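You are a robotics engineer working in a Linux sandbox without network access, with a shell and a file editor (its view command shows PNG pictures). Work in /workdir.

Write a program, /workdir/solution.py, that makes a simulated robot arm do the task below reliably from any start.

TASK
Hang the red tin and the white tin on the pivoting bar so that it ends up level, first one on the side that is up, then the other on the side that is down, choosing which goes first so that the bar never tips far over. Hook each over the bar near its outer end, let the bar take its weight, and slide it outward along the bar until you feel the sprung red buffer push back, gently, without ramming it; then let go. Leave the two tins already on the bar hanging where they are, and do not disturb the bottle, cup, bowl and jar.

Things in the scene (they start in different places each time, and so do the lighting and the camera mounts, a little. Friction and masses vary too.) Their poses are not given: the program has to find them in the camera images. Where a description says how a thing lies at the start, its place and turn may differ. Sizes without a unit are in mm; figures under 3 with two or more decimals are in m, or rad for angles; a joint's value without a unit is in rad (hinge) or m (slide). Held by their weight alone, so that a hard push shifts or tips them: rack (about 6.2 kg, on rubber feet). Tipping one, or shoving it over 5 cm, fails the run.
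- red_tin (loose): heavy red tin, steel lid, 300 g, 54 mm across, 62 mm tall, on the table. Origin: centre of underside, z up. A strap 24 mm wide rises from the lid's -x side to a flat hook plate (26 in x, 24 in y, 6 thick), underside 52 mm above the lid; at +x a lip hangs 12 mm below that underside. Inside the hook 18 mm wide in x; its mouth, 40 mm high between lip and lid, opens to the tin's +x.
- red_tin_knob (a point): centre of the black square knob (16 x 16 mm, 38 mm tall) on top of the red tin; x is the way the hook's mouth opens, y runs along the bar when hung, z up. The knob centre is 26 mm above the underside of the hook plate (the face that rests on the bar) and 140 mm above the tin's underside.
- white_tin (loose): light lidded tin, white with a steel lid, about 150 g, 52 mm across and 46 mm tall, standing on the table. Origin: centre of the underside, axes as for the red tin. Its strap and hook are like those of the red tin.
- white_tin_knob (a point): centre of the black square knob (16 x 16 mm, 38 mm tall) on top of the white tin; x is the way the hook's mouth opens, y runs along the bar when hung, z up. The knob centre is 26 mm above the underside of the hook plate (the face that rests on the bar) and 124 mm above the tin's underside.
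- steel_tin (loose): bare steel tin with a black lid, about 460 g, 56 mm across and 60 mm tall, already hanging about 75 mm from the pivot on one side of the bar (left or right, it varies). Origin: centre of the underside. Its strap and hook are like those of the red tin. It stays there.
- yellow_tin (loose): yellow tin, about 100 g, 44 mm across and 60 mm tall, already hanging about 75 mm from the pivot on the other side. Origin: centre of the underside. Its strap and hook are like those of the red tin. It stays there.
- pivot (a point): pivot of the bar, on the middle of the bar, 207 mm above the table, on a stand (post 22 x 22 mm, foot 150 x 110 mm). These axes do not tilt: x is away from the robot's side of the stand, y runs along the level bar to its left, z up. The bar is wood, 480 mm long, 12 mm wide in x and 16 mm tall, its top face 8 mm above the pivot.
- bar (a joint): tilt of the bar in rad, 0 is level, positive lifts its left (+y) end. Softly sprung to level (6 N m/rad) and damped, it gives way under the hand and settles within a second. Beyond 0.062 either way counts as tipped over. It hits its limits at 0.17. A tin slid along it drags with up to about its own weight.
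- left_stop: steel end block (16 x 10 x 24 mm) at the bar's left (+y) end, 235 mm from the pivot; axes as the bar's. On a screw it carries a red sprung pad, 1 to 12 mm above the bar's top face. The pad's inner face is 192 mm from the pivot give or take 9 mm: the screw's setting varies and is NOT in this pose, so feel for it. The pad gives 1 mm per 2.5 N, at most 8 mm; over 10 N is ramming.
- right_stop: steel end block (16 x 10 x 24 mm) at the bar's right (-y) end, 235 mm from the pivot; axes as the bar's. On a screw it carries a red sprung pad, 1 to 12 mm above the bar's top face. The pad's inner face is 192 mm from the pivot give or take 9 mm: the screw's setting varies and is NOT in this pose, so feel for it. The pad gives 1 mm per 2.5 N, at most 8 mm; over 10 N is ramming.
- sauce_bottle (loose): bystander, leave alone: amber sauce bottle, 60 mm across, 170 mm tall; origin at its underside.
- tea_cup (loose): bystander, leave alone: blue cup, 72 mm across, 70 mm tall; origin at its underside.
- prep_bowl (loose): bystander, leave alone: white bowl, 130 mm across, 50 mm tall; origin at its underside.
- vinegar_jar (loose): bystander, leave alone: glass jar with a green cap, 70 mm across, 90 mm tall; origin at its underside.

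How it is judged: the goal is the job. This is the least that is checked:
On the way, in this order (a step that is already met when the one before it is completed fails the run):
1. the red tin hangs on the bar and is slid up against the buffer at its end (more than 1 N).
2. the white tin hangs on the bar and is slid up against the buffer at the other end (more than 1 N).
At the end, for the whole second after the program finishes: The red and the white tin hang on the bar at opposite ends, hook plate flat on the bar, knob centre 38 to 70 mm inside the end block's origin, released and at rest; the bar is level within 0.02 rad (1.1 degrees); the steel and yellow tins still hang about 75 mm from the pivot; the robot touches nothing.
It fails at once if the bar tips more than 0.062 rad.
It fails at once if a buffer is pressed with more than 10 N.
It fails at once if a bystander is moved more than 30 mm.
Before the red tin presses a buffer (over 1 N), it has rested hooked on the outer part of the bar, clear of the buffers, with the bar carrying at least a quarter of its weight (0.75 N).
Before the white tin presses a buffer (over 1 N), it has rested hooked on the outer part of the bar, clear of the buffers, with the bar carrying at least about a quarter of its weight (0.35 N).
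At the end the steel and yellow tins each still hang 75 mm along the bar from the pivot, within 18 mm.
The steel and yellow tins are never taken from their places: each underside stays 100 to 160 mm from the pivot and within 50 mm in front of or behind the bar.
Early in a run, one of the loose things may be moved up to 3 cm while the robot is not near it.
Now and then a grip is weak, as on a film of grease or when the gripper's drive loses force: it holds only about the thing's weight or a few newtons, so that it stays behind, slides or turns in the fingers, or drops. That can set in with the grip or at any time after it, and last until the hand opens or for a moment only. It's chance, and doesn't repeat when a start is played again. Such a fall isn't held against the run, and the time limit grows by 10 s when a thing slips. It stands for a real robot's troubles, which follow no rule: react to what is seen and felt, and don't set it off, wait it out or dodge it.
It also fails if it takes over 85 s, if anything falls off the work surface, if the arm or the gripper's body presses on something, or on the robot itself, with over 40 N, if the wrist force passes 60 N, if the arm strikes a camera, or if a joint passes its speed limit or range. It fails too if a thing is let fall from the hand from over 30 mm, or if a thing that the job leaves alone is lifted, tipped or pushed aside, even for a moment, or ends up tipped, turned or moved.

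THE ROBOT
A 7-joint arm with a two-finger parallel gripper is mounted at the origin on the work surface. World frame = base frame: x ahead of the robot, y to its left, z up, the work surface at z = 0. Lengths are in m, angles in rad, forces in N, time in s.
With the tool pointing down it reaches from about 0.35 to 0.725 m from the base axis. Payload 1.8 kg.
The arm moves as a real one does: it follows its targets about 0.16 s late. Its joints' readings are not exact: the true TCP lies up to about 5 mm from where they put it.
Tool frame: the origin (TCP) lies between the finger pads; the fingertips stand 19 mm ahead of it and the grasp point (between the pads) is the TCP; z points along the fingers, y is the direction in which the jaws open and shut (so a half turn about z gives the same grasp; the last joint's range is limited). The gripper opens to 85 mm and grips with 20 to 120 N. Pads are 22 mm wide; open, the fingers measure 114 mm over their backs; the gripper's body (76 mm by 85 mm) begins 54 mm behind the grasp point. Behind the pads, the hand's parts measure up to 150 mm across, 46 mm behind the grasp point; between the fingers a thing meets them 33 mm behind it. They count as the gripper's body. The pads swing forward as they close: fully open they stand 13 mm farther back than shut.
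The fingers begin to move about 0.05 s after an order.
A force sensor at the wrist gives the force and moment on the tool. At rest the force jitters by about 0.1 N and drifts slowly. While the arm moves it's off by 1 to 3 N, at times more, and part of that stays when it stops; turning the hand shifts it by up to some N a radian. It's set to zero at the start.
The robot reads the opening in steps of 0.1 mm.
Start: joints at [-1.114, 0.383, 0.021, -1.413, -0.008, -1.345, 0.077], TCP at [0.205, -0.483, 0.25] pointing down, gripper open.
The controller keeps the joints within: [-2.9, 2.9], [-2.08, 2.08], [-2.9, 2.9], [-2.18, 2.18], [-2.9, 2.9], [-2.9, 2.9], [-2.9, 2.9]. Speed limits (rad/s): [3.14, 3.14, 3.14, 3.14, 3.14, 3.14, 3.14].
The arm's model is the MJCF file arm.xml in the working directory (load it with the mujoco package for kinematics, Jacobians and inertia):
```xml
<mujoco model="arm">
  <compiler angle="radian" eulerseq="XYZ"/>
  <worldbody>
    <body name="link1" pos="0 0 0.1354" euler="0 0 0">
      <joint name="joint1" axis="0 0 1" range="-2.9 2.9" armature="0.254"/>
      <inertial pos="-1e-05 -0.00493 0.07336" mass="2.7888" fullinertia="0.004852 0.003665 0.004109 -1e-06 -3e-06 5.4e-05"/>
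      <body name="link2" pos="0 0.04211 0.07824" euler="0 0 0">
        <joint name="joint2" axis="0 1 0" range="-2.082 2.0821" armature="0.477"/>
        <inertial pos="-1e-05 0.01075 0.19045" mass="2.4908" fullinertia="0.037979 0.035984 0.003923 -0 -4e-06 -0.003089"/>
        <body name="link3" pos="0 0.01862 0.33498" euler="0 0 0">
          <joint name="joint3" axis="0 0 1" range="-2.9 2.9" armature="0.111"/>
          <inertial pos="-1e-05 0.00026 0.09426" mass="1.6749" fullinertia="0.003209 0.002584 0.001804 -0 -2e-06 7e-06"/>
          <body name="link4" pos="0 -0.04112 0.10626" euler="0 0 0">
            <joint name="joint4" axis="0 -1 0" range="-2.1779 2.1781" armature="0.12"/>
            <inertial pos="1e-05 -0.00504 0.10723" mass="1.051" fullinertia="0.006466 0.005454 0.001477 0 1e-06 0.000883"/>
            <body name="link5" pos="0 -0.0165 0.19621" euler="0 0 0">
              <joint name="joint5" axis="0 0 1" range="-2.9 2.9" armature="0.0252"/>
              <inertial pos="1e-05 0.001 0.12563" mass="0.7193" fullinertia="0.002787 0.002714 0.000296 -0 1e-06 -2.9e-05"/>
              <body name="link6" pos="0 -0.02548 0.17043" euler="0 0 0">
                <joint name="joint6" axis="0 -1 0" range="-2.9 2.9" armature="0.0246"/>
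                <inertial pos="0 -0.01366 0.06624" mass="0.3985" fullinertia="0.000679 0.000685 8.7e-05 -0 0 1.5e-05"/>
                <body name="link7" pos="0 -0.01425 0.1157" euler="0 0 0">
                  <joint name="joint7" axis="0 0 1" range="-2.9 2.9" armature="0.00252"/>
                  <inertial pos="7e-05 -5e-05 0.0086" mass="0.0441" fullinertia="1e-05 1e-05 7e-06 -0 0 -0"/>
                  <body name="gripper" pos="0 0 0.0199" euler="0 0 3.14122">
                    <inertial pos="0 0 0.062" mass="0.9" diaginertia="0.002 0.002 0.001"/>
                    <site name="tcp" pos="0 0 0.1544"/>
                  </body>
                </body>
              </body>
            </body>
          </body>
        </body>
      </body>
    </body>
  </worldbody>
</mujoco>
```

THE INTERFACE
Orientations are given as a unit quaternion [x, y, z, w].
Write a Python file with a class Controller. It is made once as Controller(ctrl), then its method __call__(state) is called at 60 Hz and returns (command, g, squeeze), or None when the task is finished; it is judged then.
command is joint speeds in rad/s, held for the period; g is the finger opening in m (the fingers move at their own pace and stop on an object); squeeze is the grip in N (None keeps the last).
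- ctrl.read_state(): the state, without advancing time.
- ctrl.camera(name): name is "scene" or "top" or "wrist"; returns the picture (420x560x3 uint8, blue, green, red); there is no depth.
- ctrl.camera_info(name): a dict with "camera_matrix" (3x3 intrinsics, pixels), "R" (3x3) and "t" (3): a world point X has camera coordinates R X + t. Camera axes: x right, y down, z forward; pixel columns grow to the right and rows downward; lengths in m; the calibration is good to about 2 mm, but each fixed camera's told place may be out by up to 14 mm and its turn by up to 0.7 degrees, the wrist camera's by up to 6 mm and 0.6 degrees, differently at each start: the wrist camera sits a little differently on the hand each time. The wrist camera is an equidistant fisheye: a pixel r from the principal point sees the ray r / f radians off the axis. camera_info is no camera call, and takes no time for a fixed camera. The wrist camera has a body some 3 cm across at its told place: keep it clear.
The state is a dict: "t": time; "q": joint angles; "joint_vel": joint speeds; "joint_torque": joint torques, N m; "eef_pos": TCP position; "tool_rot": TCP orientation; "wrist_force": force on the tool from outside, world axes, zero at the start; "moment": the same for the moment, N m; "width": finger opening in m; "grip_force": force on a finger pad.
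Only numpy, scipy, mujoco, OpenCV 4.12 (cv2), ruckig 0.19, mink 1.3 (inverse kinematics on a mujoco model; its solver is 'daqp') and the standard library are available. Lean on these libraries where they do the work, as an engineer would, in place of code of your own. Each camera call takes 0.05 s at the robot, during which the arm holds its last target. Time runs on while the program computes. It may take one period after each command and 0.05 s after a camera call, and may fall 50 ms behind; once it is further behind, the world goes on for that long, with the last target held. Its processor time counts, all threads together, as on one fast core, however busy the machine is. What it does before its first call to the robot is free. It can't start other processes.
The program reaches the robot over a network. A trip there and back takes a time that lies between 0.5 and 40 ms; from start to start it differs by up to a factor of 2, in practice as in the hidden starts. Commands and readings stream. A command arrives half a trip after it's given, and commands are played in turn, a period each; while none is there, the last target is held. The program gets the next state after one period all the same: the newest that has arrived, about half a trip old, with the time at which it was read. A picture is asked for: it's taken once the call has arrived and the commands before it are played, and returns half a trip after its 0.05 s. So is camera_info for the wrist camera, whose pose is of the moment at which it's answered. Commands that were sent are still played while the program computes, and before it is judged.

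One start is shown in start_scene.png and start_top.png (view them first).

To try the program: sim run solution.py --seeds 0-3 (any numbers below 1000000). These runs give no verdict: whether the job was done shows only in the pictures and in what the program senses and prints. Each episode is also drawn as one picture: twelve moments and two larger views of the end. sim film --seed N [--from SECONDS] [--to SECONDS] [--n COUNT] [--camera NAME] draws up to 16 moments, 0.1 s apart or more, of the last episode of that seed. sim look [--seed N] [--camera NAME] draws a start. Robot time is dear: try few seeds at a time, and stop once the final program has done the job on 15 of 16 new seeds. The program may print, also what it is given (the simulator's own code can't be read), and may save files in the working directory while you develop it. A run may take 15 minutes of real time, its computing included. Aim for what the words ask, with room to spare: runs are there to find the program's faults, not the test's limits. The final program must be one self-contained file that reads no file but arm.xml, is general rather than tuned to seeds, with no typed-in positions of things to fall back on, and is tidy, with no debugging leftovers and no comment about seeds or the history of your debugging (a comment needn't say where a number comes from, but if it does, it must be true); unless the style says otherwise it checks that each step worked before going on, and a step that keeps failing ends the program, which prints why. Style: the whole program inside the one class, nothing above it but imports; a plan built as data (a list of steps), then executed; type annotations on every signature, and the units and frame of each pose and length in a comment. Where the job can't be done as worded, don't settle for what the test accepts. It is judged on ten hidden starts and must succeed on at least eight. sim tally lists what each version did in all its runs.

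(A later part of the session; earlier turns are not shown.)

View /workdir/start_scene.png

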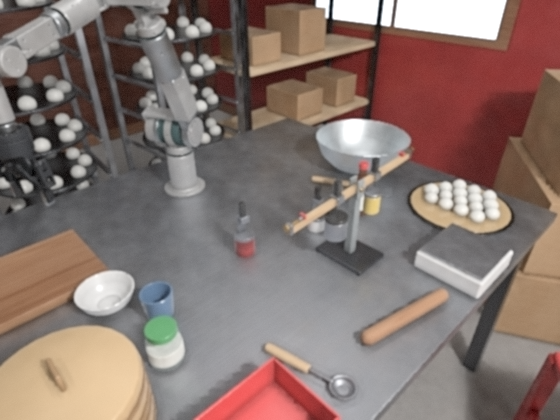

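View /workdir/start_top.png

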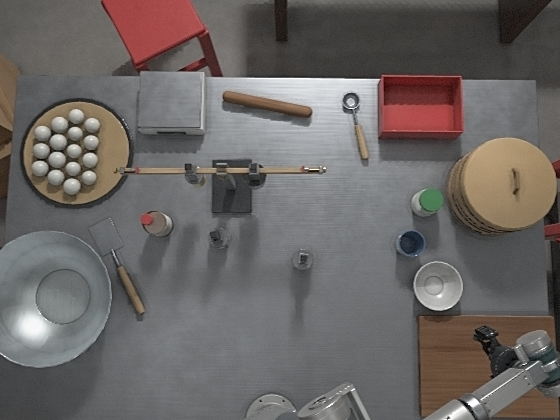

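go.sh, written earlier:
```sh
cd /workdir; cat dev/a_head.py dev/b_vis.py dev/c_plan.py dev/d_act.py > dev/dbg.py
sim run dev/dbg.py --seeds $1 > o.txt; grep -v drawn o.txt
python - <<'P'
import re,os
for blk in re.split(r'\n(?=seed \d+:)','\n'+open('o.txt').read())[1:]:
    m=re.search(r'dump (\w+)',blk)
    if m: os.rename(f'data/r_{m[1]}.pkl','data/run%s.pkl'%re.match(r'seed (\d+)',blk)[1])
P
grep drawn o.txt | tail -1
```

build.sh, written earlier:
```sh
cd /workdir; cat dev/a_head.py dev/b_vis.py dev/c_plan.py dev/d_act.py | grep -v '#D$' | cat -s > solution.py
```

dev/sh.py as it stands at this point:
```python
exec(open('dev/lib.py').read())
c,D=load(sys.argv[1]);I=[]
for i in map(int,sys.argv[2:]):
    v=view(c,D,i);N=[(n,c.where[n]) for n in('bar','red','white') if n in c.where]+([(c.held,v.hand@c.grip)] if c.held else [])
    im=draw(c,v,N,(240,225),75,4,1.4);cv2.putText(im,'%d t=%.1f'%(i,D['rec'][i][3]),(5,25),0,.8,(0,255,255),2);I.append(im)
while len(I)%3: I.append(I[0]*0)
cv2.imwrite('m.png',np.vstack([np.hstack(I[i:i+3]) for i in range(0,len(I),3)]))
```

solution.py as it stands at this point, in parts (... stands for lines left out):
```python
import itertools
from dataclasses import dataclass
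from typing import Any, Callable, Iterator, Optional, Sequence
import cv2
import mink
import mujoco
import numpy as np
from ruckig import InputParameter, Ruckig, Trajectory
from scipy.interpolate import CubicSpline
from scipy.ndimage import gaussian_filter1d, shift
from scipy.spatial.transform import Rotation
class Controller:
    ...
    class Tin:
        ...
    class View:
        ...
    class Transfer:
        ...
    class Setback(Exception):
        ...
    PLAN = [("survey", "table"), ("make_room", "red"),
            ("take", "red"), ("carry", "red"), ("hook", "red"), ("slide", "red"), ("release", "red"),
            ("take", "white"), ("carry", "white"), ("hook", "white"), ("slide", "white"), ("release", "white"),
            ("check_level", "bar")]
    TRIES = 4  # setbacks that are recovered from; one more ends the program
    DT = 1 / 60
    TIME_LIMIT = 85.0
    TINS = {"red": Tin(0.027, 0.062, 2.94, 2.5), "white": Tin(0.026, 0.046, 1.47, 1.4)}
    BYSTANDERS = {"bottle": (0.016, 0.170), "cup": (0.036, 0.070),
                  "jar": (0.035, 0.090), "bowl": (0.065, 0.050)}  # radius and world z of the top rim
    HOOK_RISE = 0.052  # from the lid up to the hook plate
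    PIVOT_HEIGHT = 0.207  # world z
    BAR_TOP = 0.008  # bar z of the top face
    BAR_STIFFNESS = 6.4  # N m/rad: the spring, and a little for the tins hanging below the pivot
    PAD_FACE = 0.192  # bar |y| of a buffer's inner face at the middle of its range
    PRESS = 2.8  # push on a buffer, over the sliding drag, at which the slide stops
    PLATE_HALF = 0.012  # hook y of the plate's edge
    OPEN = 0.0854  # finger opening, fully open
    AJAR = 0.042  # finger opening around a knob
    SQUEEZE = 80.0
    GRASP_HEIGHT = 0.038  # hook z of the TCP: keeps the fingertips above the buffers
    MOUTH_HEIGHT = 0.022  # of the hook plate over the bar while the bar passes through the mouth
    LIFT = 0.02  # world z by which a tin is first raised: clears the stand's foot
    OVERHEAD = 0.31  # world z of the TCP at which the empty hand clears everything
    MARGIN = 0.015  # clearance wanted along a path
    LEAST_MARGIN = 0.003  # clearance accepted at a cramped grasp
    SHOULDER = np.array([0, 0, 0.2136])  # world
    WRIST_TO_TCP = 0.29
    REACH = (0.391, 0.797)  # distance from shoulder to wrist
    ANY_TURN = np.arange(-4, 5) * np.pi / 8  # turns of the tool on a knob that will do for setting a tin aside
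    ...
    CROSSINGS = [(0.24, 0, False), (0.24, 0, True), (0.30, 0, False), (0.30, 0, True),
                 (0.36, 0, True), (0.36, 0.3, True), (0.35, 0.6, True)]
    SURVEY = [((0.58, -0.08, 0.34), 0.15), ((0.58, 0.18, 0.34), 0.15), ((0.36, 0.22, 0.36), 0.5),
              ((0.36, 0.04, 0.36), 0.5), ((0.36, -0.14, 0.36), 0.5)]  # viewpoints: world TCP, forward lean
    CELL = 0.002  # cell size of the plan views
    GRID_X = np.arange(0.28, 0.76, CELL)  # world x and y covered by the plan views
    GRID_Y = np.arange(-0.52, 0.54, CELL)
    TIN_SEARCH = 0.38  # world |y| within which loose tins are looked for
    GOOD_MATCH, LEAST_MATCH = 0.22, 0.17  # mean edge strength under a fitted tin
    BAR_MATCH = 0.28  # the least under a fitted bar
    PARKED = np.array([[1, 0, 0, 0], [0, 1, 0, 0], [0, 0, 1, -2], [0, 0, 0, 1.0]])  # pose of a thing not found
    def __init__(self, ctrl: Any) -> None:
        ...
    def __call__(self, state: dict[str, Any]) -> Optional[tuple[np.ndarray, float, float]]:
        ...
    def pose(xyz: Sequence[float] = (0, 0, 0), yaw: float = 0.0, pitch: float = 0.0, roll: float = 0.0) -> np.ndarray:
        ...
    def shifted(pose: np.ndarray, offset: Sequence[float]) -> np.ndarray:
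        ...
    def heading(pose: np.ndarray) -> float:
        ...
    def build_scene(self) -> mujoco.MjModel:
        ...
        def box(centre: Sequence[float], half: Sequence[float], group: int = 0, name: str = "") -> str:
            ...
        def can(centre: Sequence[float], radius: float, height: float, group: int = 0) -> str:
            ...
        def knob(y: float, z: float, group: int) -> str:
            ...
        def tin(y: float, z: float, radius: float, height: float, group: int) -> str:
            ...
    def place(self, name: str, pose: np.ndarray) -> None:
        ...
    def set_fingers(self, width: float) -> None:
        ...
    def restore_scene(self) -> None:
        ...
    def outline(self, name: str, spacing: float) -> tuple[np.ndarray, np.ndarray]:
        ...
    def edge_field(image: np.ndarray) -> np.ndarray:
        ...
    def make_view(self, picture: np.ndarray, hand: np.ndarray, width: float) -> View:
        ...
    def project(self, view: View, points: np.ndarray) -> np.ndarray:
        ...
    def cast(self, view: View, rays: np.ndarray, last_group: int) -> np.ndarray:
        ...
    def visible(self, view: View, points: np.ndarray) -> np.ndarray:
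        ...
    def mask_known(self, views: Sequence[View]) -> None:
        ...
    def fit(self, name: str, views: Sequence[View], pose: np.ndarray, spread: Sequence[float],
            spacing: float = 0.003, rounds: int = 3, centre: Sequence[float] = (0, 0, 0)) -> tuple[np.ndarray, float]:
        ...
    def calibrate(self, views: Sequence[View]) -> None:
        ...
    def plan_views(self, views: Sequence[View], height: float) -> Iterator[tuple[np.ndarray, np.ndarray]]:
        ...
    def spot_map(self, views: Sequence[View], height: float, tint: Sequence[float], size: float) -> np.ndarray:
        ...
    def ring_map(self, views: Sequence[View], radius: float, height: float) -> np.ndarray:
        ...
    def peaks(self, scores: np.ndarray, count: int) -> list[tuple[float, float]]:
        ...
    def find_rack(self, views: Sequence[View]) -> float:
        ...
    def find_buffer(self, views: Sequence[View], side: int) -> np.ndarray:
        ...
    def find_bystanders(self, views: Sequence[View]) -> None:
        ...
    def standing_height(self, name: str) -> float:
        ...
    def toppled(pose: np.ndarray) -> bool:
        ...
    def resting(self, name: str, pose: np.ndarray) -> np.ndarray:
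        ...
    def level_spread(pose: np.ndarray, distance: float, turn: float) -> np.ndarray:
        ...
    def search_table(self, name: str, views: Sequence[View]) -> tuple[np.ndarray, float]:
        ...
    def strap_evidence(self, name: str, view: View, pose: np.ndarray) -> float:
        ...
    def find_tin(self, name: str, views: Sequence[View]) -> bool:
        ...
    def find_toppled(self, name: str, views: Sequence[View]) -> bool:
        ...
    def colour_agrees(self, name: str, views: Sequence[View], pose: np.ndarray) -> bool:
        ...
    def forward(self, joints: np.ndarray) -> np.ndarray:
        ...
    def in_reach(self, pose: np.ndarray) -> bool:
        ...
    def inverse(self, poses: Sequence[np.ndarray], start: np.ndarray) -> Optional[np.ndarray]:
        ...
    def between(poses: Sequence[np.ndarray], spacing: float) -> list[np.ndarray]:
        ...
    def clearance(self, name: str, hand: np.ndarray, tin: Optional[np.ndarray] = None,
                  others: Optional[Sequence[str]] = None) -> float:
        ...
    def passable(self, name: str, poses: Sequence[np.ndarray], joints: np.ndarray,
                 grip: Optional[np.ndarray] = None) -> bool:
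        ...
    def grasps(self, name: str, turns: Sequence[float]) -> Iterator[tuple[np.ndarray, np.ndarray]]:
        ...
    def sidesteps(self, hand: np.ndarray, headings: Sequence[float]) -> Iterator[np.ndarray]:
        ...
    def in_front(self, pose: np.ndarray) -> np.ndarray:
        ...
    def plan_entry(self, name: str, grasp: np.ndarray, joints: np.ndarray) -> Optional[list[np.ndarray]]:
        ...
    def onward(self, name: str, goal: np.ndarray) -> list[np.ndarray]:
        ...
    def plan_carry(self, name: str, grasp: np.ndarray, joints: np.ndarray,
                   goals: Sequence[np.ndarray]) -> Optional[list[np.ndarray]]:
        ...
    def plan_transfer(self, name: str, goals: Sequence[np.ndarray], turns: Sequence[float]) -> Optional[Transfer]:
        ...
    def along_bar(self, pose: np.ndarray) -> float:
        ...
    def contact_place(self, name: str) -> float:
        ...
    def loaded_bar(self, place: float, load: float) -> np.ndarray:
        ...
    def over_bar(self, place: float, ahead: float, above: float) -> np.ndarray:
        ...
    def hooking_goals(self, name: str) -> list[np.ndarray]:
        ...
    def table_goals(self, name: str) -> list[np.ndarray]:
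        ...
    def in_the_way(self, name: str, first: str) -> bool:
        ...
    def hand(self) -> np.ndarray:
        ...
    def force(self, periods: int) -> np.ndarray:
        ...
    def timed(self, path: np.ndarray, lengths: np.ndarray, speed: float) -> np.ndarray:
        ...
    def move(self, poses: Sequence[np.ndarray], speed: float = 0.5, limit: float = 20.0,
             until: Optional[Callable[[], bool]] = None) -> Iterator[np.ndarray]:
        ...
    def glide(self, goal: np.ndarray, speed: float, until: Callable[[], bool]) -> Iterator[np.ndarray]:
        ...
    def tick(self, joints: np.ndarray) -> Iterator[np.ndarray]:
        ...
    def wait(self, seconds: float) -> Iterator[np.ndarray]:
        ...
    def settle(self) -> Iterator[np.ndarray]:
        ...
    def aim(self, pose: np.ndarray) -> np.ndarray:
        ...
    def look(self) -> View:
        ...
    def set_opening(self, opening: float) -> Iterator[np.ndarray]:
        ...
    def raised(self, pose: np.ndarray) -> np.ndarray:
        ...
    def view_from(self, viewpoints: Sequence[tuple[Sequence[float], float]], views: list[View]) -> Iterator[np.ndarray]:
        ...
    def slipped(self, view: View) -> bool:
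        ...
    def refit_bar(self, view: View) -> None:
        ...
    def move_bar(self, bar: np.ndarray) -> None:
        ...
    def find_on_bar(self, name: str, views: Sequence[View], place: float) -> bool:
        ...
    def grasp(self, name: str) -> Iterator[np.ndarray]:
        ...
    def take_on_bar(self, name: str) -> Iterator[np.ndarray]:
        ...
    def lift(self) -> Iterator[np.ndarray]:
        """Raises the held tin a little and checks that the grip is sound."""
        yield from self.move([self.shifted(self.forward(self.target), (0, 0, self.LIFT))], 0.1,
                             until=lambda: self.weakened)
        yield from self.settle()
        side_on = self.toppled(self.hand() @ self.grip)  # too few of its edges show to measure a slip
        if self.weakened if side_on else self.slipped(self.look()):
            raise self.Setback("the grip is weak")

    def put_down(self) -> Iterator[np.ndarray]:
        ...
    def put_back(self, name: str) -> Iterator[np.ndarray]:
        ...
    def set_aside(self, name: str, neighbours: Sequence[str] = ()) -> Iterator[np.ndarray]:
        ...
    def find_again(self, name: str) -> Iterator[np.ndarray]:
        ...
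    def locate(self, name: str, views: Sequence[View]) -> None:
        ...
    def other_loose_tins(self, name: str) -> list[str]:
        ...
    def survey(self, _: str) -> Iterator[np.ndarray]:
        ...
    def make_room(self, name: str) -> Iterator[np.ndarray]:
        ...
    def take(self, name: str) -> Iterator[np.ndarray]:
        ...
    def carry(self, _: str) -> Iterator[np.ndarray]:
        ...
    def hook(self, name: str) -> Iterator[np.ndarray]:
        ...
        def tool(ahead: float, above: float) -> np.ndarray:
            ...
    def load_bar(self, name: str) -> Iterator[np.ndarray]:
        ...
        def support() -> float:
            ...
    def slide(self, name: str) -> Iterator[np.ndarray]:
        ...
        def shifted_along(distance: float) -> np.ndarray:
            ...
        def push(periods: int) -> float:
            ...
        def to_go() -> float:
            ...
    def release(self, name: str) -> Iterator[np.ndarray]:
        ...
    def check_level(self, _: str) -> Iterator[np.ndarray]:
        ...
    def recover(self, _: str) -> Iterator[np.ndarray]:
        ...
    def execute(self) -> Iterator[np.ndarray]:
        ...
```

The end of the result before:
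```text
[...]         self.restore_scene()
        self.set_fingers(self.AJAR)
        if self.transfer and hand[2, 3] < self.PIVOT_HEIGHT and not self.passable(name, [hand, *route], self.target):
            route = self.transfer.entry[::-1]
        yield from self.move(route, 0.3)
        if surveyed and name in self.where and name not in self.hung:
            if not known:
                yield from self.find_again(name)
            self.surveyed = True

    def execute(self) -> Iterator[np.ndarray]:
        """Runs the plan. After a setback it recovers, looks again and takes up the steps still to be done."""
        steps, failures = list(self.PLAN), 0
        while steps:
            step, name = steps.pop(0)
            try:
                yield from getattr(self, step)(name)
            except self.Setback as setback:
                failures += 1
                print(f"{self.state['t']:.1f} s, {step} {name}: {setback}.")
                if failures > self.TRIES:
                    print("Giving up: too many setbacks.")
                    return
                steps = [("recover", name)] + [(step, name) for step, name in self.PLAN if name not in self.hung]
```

```bash
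cd /workdir; python - <<'P'
exec(open('dev/ed.py').read())
edit('dev/d_act.py',[('''        if self.weakened if side_on else self.slipped(self.look()):
''','''        weak = self.weakened if side_on else self.slipped(self.look())
        if weak:
''')])
P
bash dev/build.sh; sim run solution.py --seeds 200-207 > f1.txt; cat f1.txt
```

```text
seed 200: ran (47.83 s, 1.16 s of it while the program computed)
  peaks (forces smoothed over 0.04 s; joint_speed as a share of its limit): {'wrist_N': 5.27, 'joint_speed': 0.49}
  printed:
    Both tins hang at their buffers; the bar is level (-0.010 rad).
seed 201: ran (48.05 s, 1.29 s of it while the program computed)
  peaks (forces smoothed over 0.04 s; joint_speed as a share of its limit): {'wrist_N': 5.31, 'joint_speed': 0.49}
  printed:
    Both tins hang at their buffers; the bar is level (-0.000 rad).
seed 202: ran (64.73 s, 1.14 s of it while the program computed)
  peaks (forces smoothed over 0.04 s; joint_speed as a share of its limit): {'wrist_N': 7.72, 'joint_speed': 0.58}
  printed:
    Both tins hang at their buffers; the bar is level (-0.006 rad).
seed 203: ran (54.52 s, 0.95 s of it while the program computed)
  peaks (forces smoothed over 0.04 s; joint_speed as a share of its limit): {'wrist_N': 5.36, 'joint_speed': 0.49}
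  printed:
    13.5 s, take red: the grip is weak.
    Both tins hang at their buffers; the bar is level (+0.009 rad).
seed 204: ran (48.51 s, 1.48 s of it while the program computed)
  peaks (forces smoothed over 0.04 s; joint_speed as a share of its limit): {'wrist_N': 5.4, 'joint_speed': 0.49}
  printed:
    Both tins hang at their buffers; the bar is level (-0.012 rad).
seed 205: ran (47.41 s, 1.07 s of it while the program computed)
  peaks (forces smoothed over 0.04 s; joint_speed as a share of its limit): {'wrist_N': 5.29, 'joint_speed': 0.49}
  printed:
    Both tins hang at their buffers; the bar is level (-0.011 rad).
seed 206: ran (78.36 s, 2.74 s of it while the program computed)
  peaks (forces smoothed over 0.04 s; joint_speed as a share of its limit): {'wrist_N': 13.9, 'joint_speed': 0.55}
  printed:
    20.2 s, take red: there is no room, within reach, to grasp and move the red tin.
    37.1 s, take red: there is no room, within reach, to grasp and move the red tin.
    53.8 s, take red: there is no room, within reach, to grasp and move the red tin.
    65.4 s, take red: the grip is weak.
    76.9 s, take red: there is no room, within reach, to grasp and move the red tin.
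    Giving up: too many setbacks.
seed 207: ran (48.04 s, 0.95 s of it while the program computed)
  peaks (forces smoothed over 0.04 s; joint_speed as a share of its limit): {'wrist_N': 5.27, 'joint_speed': 0.49}
  printed:
    Both tins hang at their buffers; the bar is level (-0.005 rad).
seed 200 drawn, picture: /workdir/pics/film_53_200.png
seed 201 drawn, picture: /workdir/pics/film_53_201.png
seed 202 drawn, picture: /workdir/pics/film_53_202.png
seed 203 drawn, picture: /workdir/pics/film_53_203.png
seed 204 drawn, picture: /workdir/pics/film_53_204.png
seed 205 drawn, picture: /workdir/pics/film_53_205.png
seed 206 drawn, picture: /workdir/pics/film_53_206.png
seed 207 drawn, picture: /workdir/pics/film_53_207.png
8 run
```

View /workdir/pics/film_53_206.png

```bash
cd /workdir; sed -i 's/^    TRIES = 4 /    TRIES = 0 /' dev/a_head.py; bash dev/go.sh 206 | cut -c1-200; sed -i 's/^    TRIES = 0 /    TRIES = 4 /' dev/a_head.py; cat dev/tp.py
```

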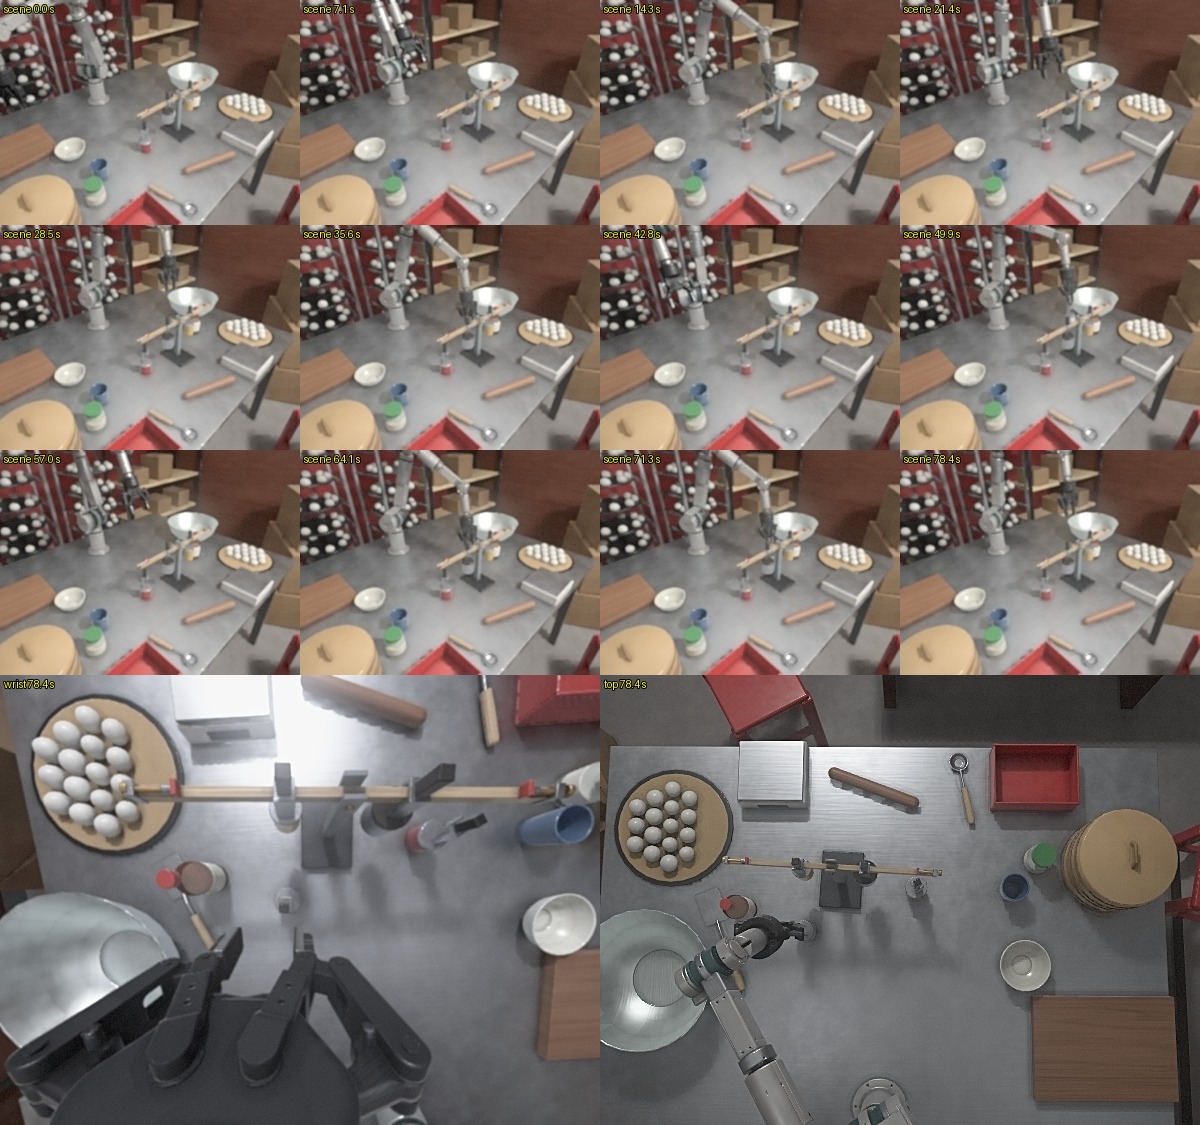

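```text
seed 206: ran (21.83 s, 1.19 s of it while the program computed)
  peaks (forces smoothed over 0.04 s; joint_speed as a share of its limit): {'wrist_N': 11.75, 'joint_speed': 0.49}
  printed:
    7.9 mount [-0.7556  0.9625 -2.5292] bar [0.5819 0.1102 0.208 ] -0.0381 0.0407 0.4799 [-0.192, 0.184]
    7.9 red found [ 0.5582 -0.0868  0.1135] 0.5174 0.3212 5
    7.9 votes [79. 18. 22. 79.] 0.5174
    7.9 rel [-0.0162 -0.1978]
    7.9 white found [0.4567 0.2009 0.0977] 0.4489 0.2404 5
    7.9 votes [74. 31. 14. 47.] 0.4489
    7.9 rel [-0.1286  0.0858]
    7.9 aside white [0.44  0.2   0.119]
    7.9 plan white lean 0.2 turn 0.0 [[0.455, 0.2, 0.31], [0.455, 0.2, 0.178], [0.457, 0.201, 0.119], [0.457, 0.201, 0.239], [0.44, 0.2, 0.24], [0.44, 0.2, 0.119]]
    10.9 look d[2.3 -0.4 0.0]mm r[0.000 0.000 -0.066] 0.2725 0.099
    12.1 look d[0.1 1.0 0.0]mm r[0.000 0.000 -0.034] 0.2429 0.099
    12.1 knob d[0.4 -0.0 0.0]mm r[0.000 0.000 -0.009] 0.2531
    12.9 at grasp d[-0.3 0.0 0.0]mm r[0.000 0.001 -0.000] [ 0.6727 -0.7273  0.0435]
    13.2 closed 0.0144 79.3474 [ 0.683  -1.1778  2.1699]
    13.3 seated d[-1.3 -0.5 -0.0]mm r[0.000 -0.006 0.024] 0.3094
    14.1 lifted [ 0.3668 -0.0303 -1.7124]
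    14.2 grip d[0.0 0.5 -3.5]mm r[-0.000 0.000 0.000] 0.2643 0.2698 78.8362 0.0144
    20.3 stands [0.4437 0.2019 0.099 ] -0.0104 0.2658
    20.3 aside red None
    20.3 s, take red: there is no room, within reach, to grasp and move the red tin.
    Giving up: too many setbacks.
    dump 9152b7
1 run
seed 206 drawn, picture: /workdir/pics/film_54_206.png
import sys,time,pickle,numpy as np
exec(''.join(open(f'dev/{f}.py').read() for f in('a_head','b_vis','c_plan'))+"    def execute(self): return None\n    def hand(self): return np.eye(4)\n")
class C:
    def read_state(s): return dict(q=np.zeros(7),wrist_force=np.zeros(3),t=0)
    def camera_info(s,n): return dict(camera_matrix=np.eye(3),R=np.eye(3),t=np.zeros(3))
c=Controller(C());rng=np.random.default_rng(1);import collections;K=collections.Counter()
mode=sys.argv[1]
for it in range(int(sys.argv[2])):
    px,py,yaw=rng.uniform(.5,.67),rng.uniform(-.12,.14),rng.uniform(-.15,.15);sd=rng.choice([-1,1])
    bar=c.pose((px,py,.207),yaw,roll=.042*sd);c.where={'bar':bar,'stand':c.pose((px,py,0),yaw)}
    for k in(-1,1): c.where[f'buffer{k}']=bar@c.pose((0,.192*k,0))
    c.side={'red':sd,'white':-sd};n=rng.choice(['red','white'])
    for _ in range(300):
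        x,y=rng.uniform(.38,.61),rng.uniform(-.2,.25);l=np.linalg.inv(c.where['stand'])@(x,y,0,1)
        if (abs(l[0])>.11 or abs(l[1])>.115) and (mode=='all' or l[0]>-.07): break
    else: continue
    ty=rng.uniform(-.6,.6);c.where[n]=c.pose((x,y,c.TINS[n].height+.052),ty);c.place('red',c.PARKED);c.place('white',c.PARKED);c.restore_scene()
    t=time.process_time();r=c.plan_transfer(n,c.hooking_goals(n),(0,));kind='direct'
    if not r: r=c.plan_transfer(n,c.table_goals(n),c.ANY_TURN);kind='aside' if r else 'NONE'
    t=time.process_time()-t;K[kind]+=1
    if kind!='direct' or t>.5:
      print(kind,n,'piv %.2f %.2f tin %.2f %.2f yaw %.2f rel %.3f %.3f t %.2f'%(px,py,x,y,ty,l[0],l[1],t),end=' ')
      if r: c.set_fingers(.042);print('lean %.1f q %.1f gap %.3f z %.2f'%(np.arctan2(r.grasp[2,0],-r.grasp[2,2]),c.heading(r.grasp),c.clearance(n,c.where[n]@r.grasp),r.carry[2][2,3]),end='')
      print()
print(K)
```

```bash
cd /workdir; cat > dev/t206.py <<'P'
exec(open('dev/lib.py').read())
c,D=load(206); c.state['t']=0; view(c,D,5); c.side={'red':1,'white':-1}; n='red'
c.set_fingers(c.AJAR)
for turn in c.ANY_TURN:
    row=[]
    for lean in np.linspace(-.9,.9,19):
        g=c.pose((0,0,c.GRASP_HEIGHT),turn,-lean,np.pi)@c.pose((0,0,-.005*abs(lean)))@c.pose((-.007*lean,0,0)); h=c.where[n]@g
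        row.append('%4.0f%s'%(c.clearance(n,h)*1e3,' ' if c.in_reach(h) else 'x'))
    print('%5.2f'%turn,''.join(row))
for g,q in list(c.grasps(n,c.ANY_TURN)):
    e=c.plan_entry(n,g,q); k=c.plan_carry(n,g,q,c.table_goals(n)); c.restore_scene()
    print('turn %.2f lean %.1f'%(c.heading(g),np.arctan2(g[2,0],-g[2,2])),bool(e),bool(k))
print({k:v[:3,3] for k,v in c.where.items()})
ims=[]
for i in range(5):
    v=view(c,D,i); T=D['rec'][5][4]['red']; ims.append(draw(c,v,[],c.project(v,T[:3,3][None]-(0,0,.03))[0],45,4,1.3))
cv2.imwrite('m.png',np.hstack(ims))
P
python dev/t206.py
```

View /workdir/m.png

```text
-1.57  -18  -23  -25  -24  -24  -25  -25  -24  -22  -22  -23  -24  -23  -21  -24  -21  -25  -28  -27 
-1.18  -12  -18  -21  -23  -24  -25  -24  -23  -22  -22  -23  -19  -18  -18  -16  -11   -6   -1    4 
-0.79   -3x  -9  -14  -20  -24  -24  -22  -21  -21  -17  -12   -8   -3    1    5   10   15   15x  15x
-0.39    0x  -5  -10  -16  -21  -26  -24  -23  -21  -15  -11   -9   -6   -0    0   11   15   15x  15x
 0.00  -22  -24  -24  -22  -24  -25  -26  -26  -24  -22  -21  -18  -14  -10   -8   -3    2    0   10 
 0.39  -33  -31  -33  -29  -23  -25  -26  -25  -23  -22  -21  -23  -23  -21  -17  -15  -12   -8   -3 
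 0.79  -49  -41  -34  -34  -34  -34  -26  -25  -24  -22  -22  -24  -25  -25  -24  -23  -21  -15  -13 
 1.18  -33  -31  -28  -28  -23  -24  -25  -25  -24  -22  -22  -24  -25  -25  -24  -25  -25  -20  -18 
 1.57  -27  -28  -25  -21  -24  -21  -23  -24  -23  -22  -22  -24  -25  -25  -24  -24  -25  -23  -18 
turn -0.39 lean 0.6 True False
turn -0.79 lean 0.5 True False
{'bar': array([0.5819, 0.1102, 0.208 ]), 'stand': array([0.5819, 0.1102, 0.    ]), 'buffer-1': array([ 0.5746, -0.0815,  0.2001]), 'buffer1': array([0.5889, 0.2939, 0.2155]), 'bottle': array([0.498, 0.358, 0.   ]), 'cup': array([ 0.562, -0.342,  0.   ]), 'jar': array([ 0.642, -0.406,  0.   ]), 'bowl': array([ 0.366, -0.366,  0.   ]), 'red': array([ 0.5582, -0.0868,  0.115 ]), 'white': array([0.4567, 0.2009, 0.099 ])}
```

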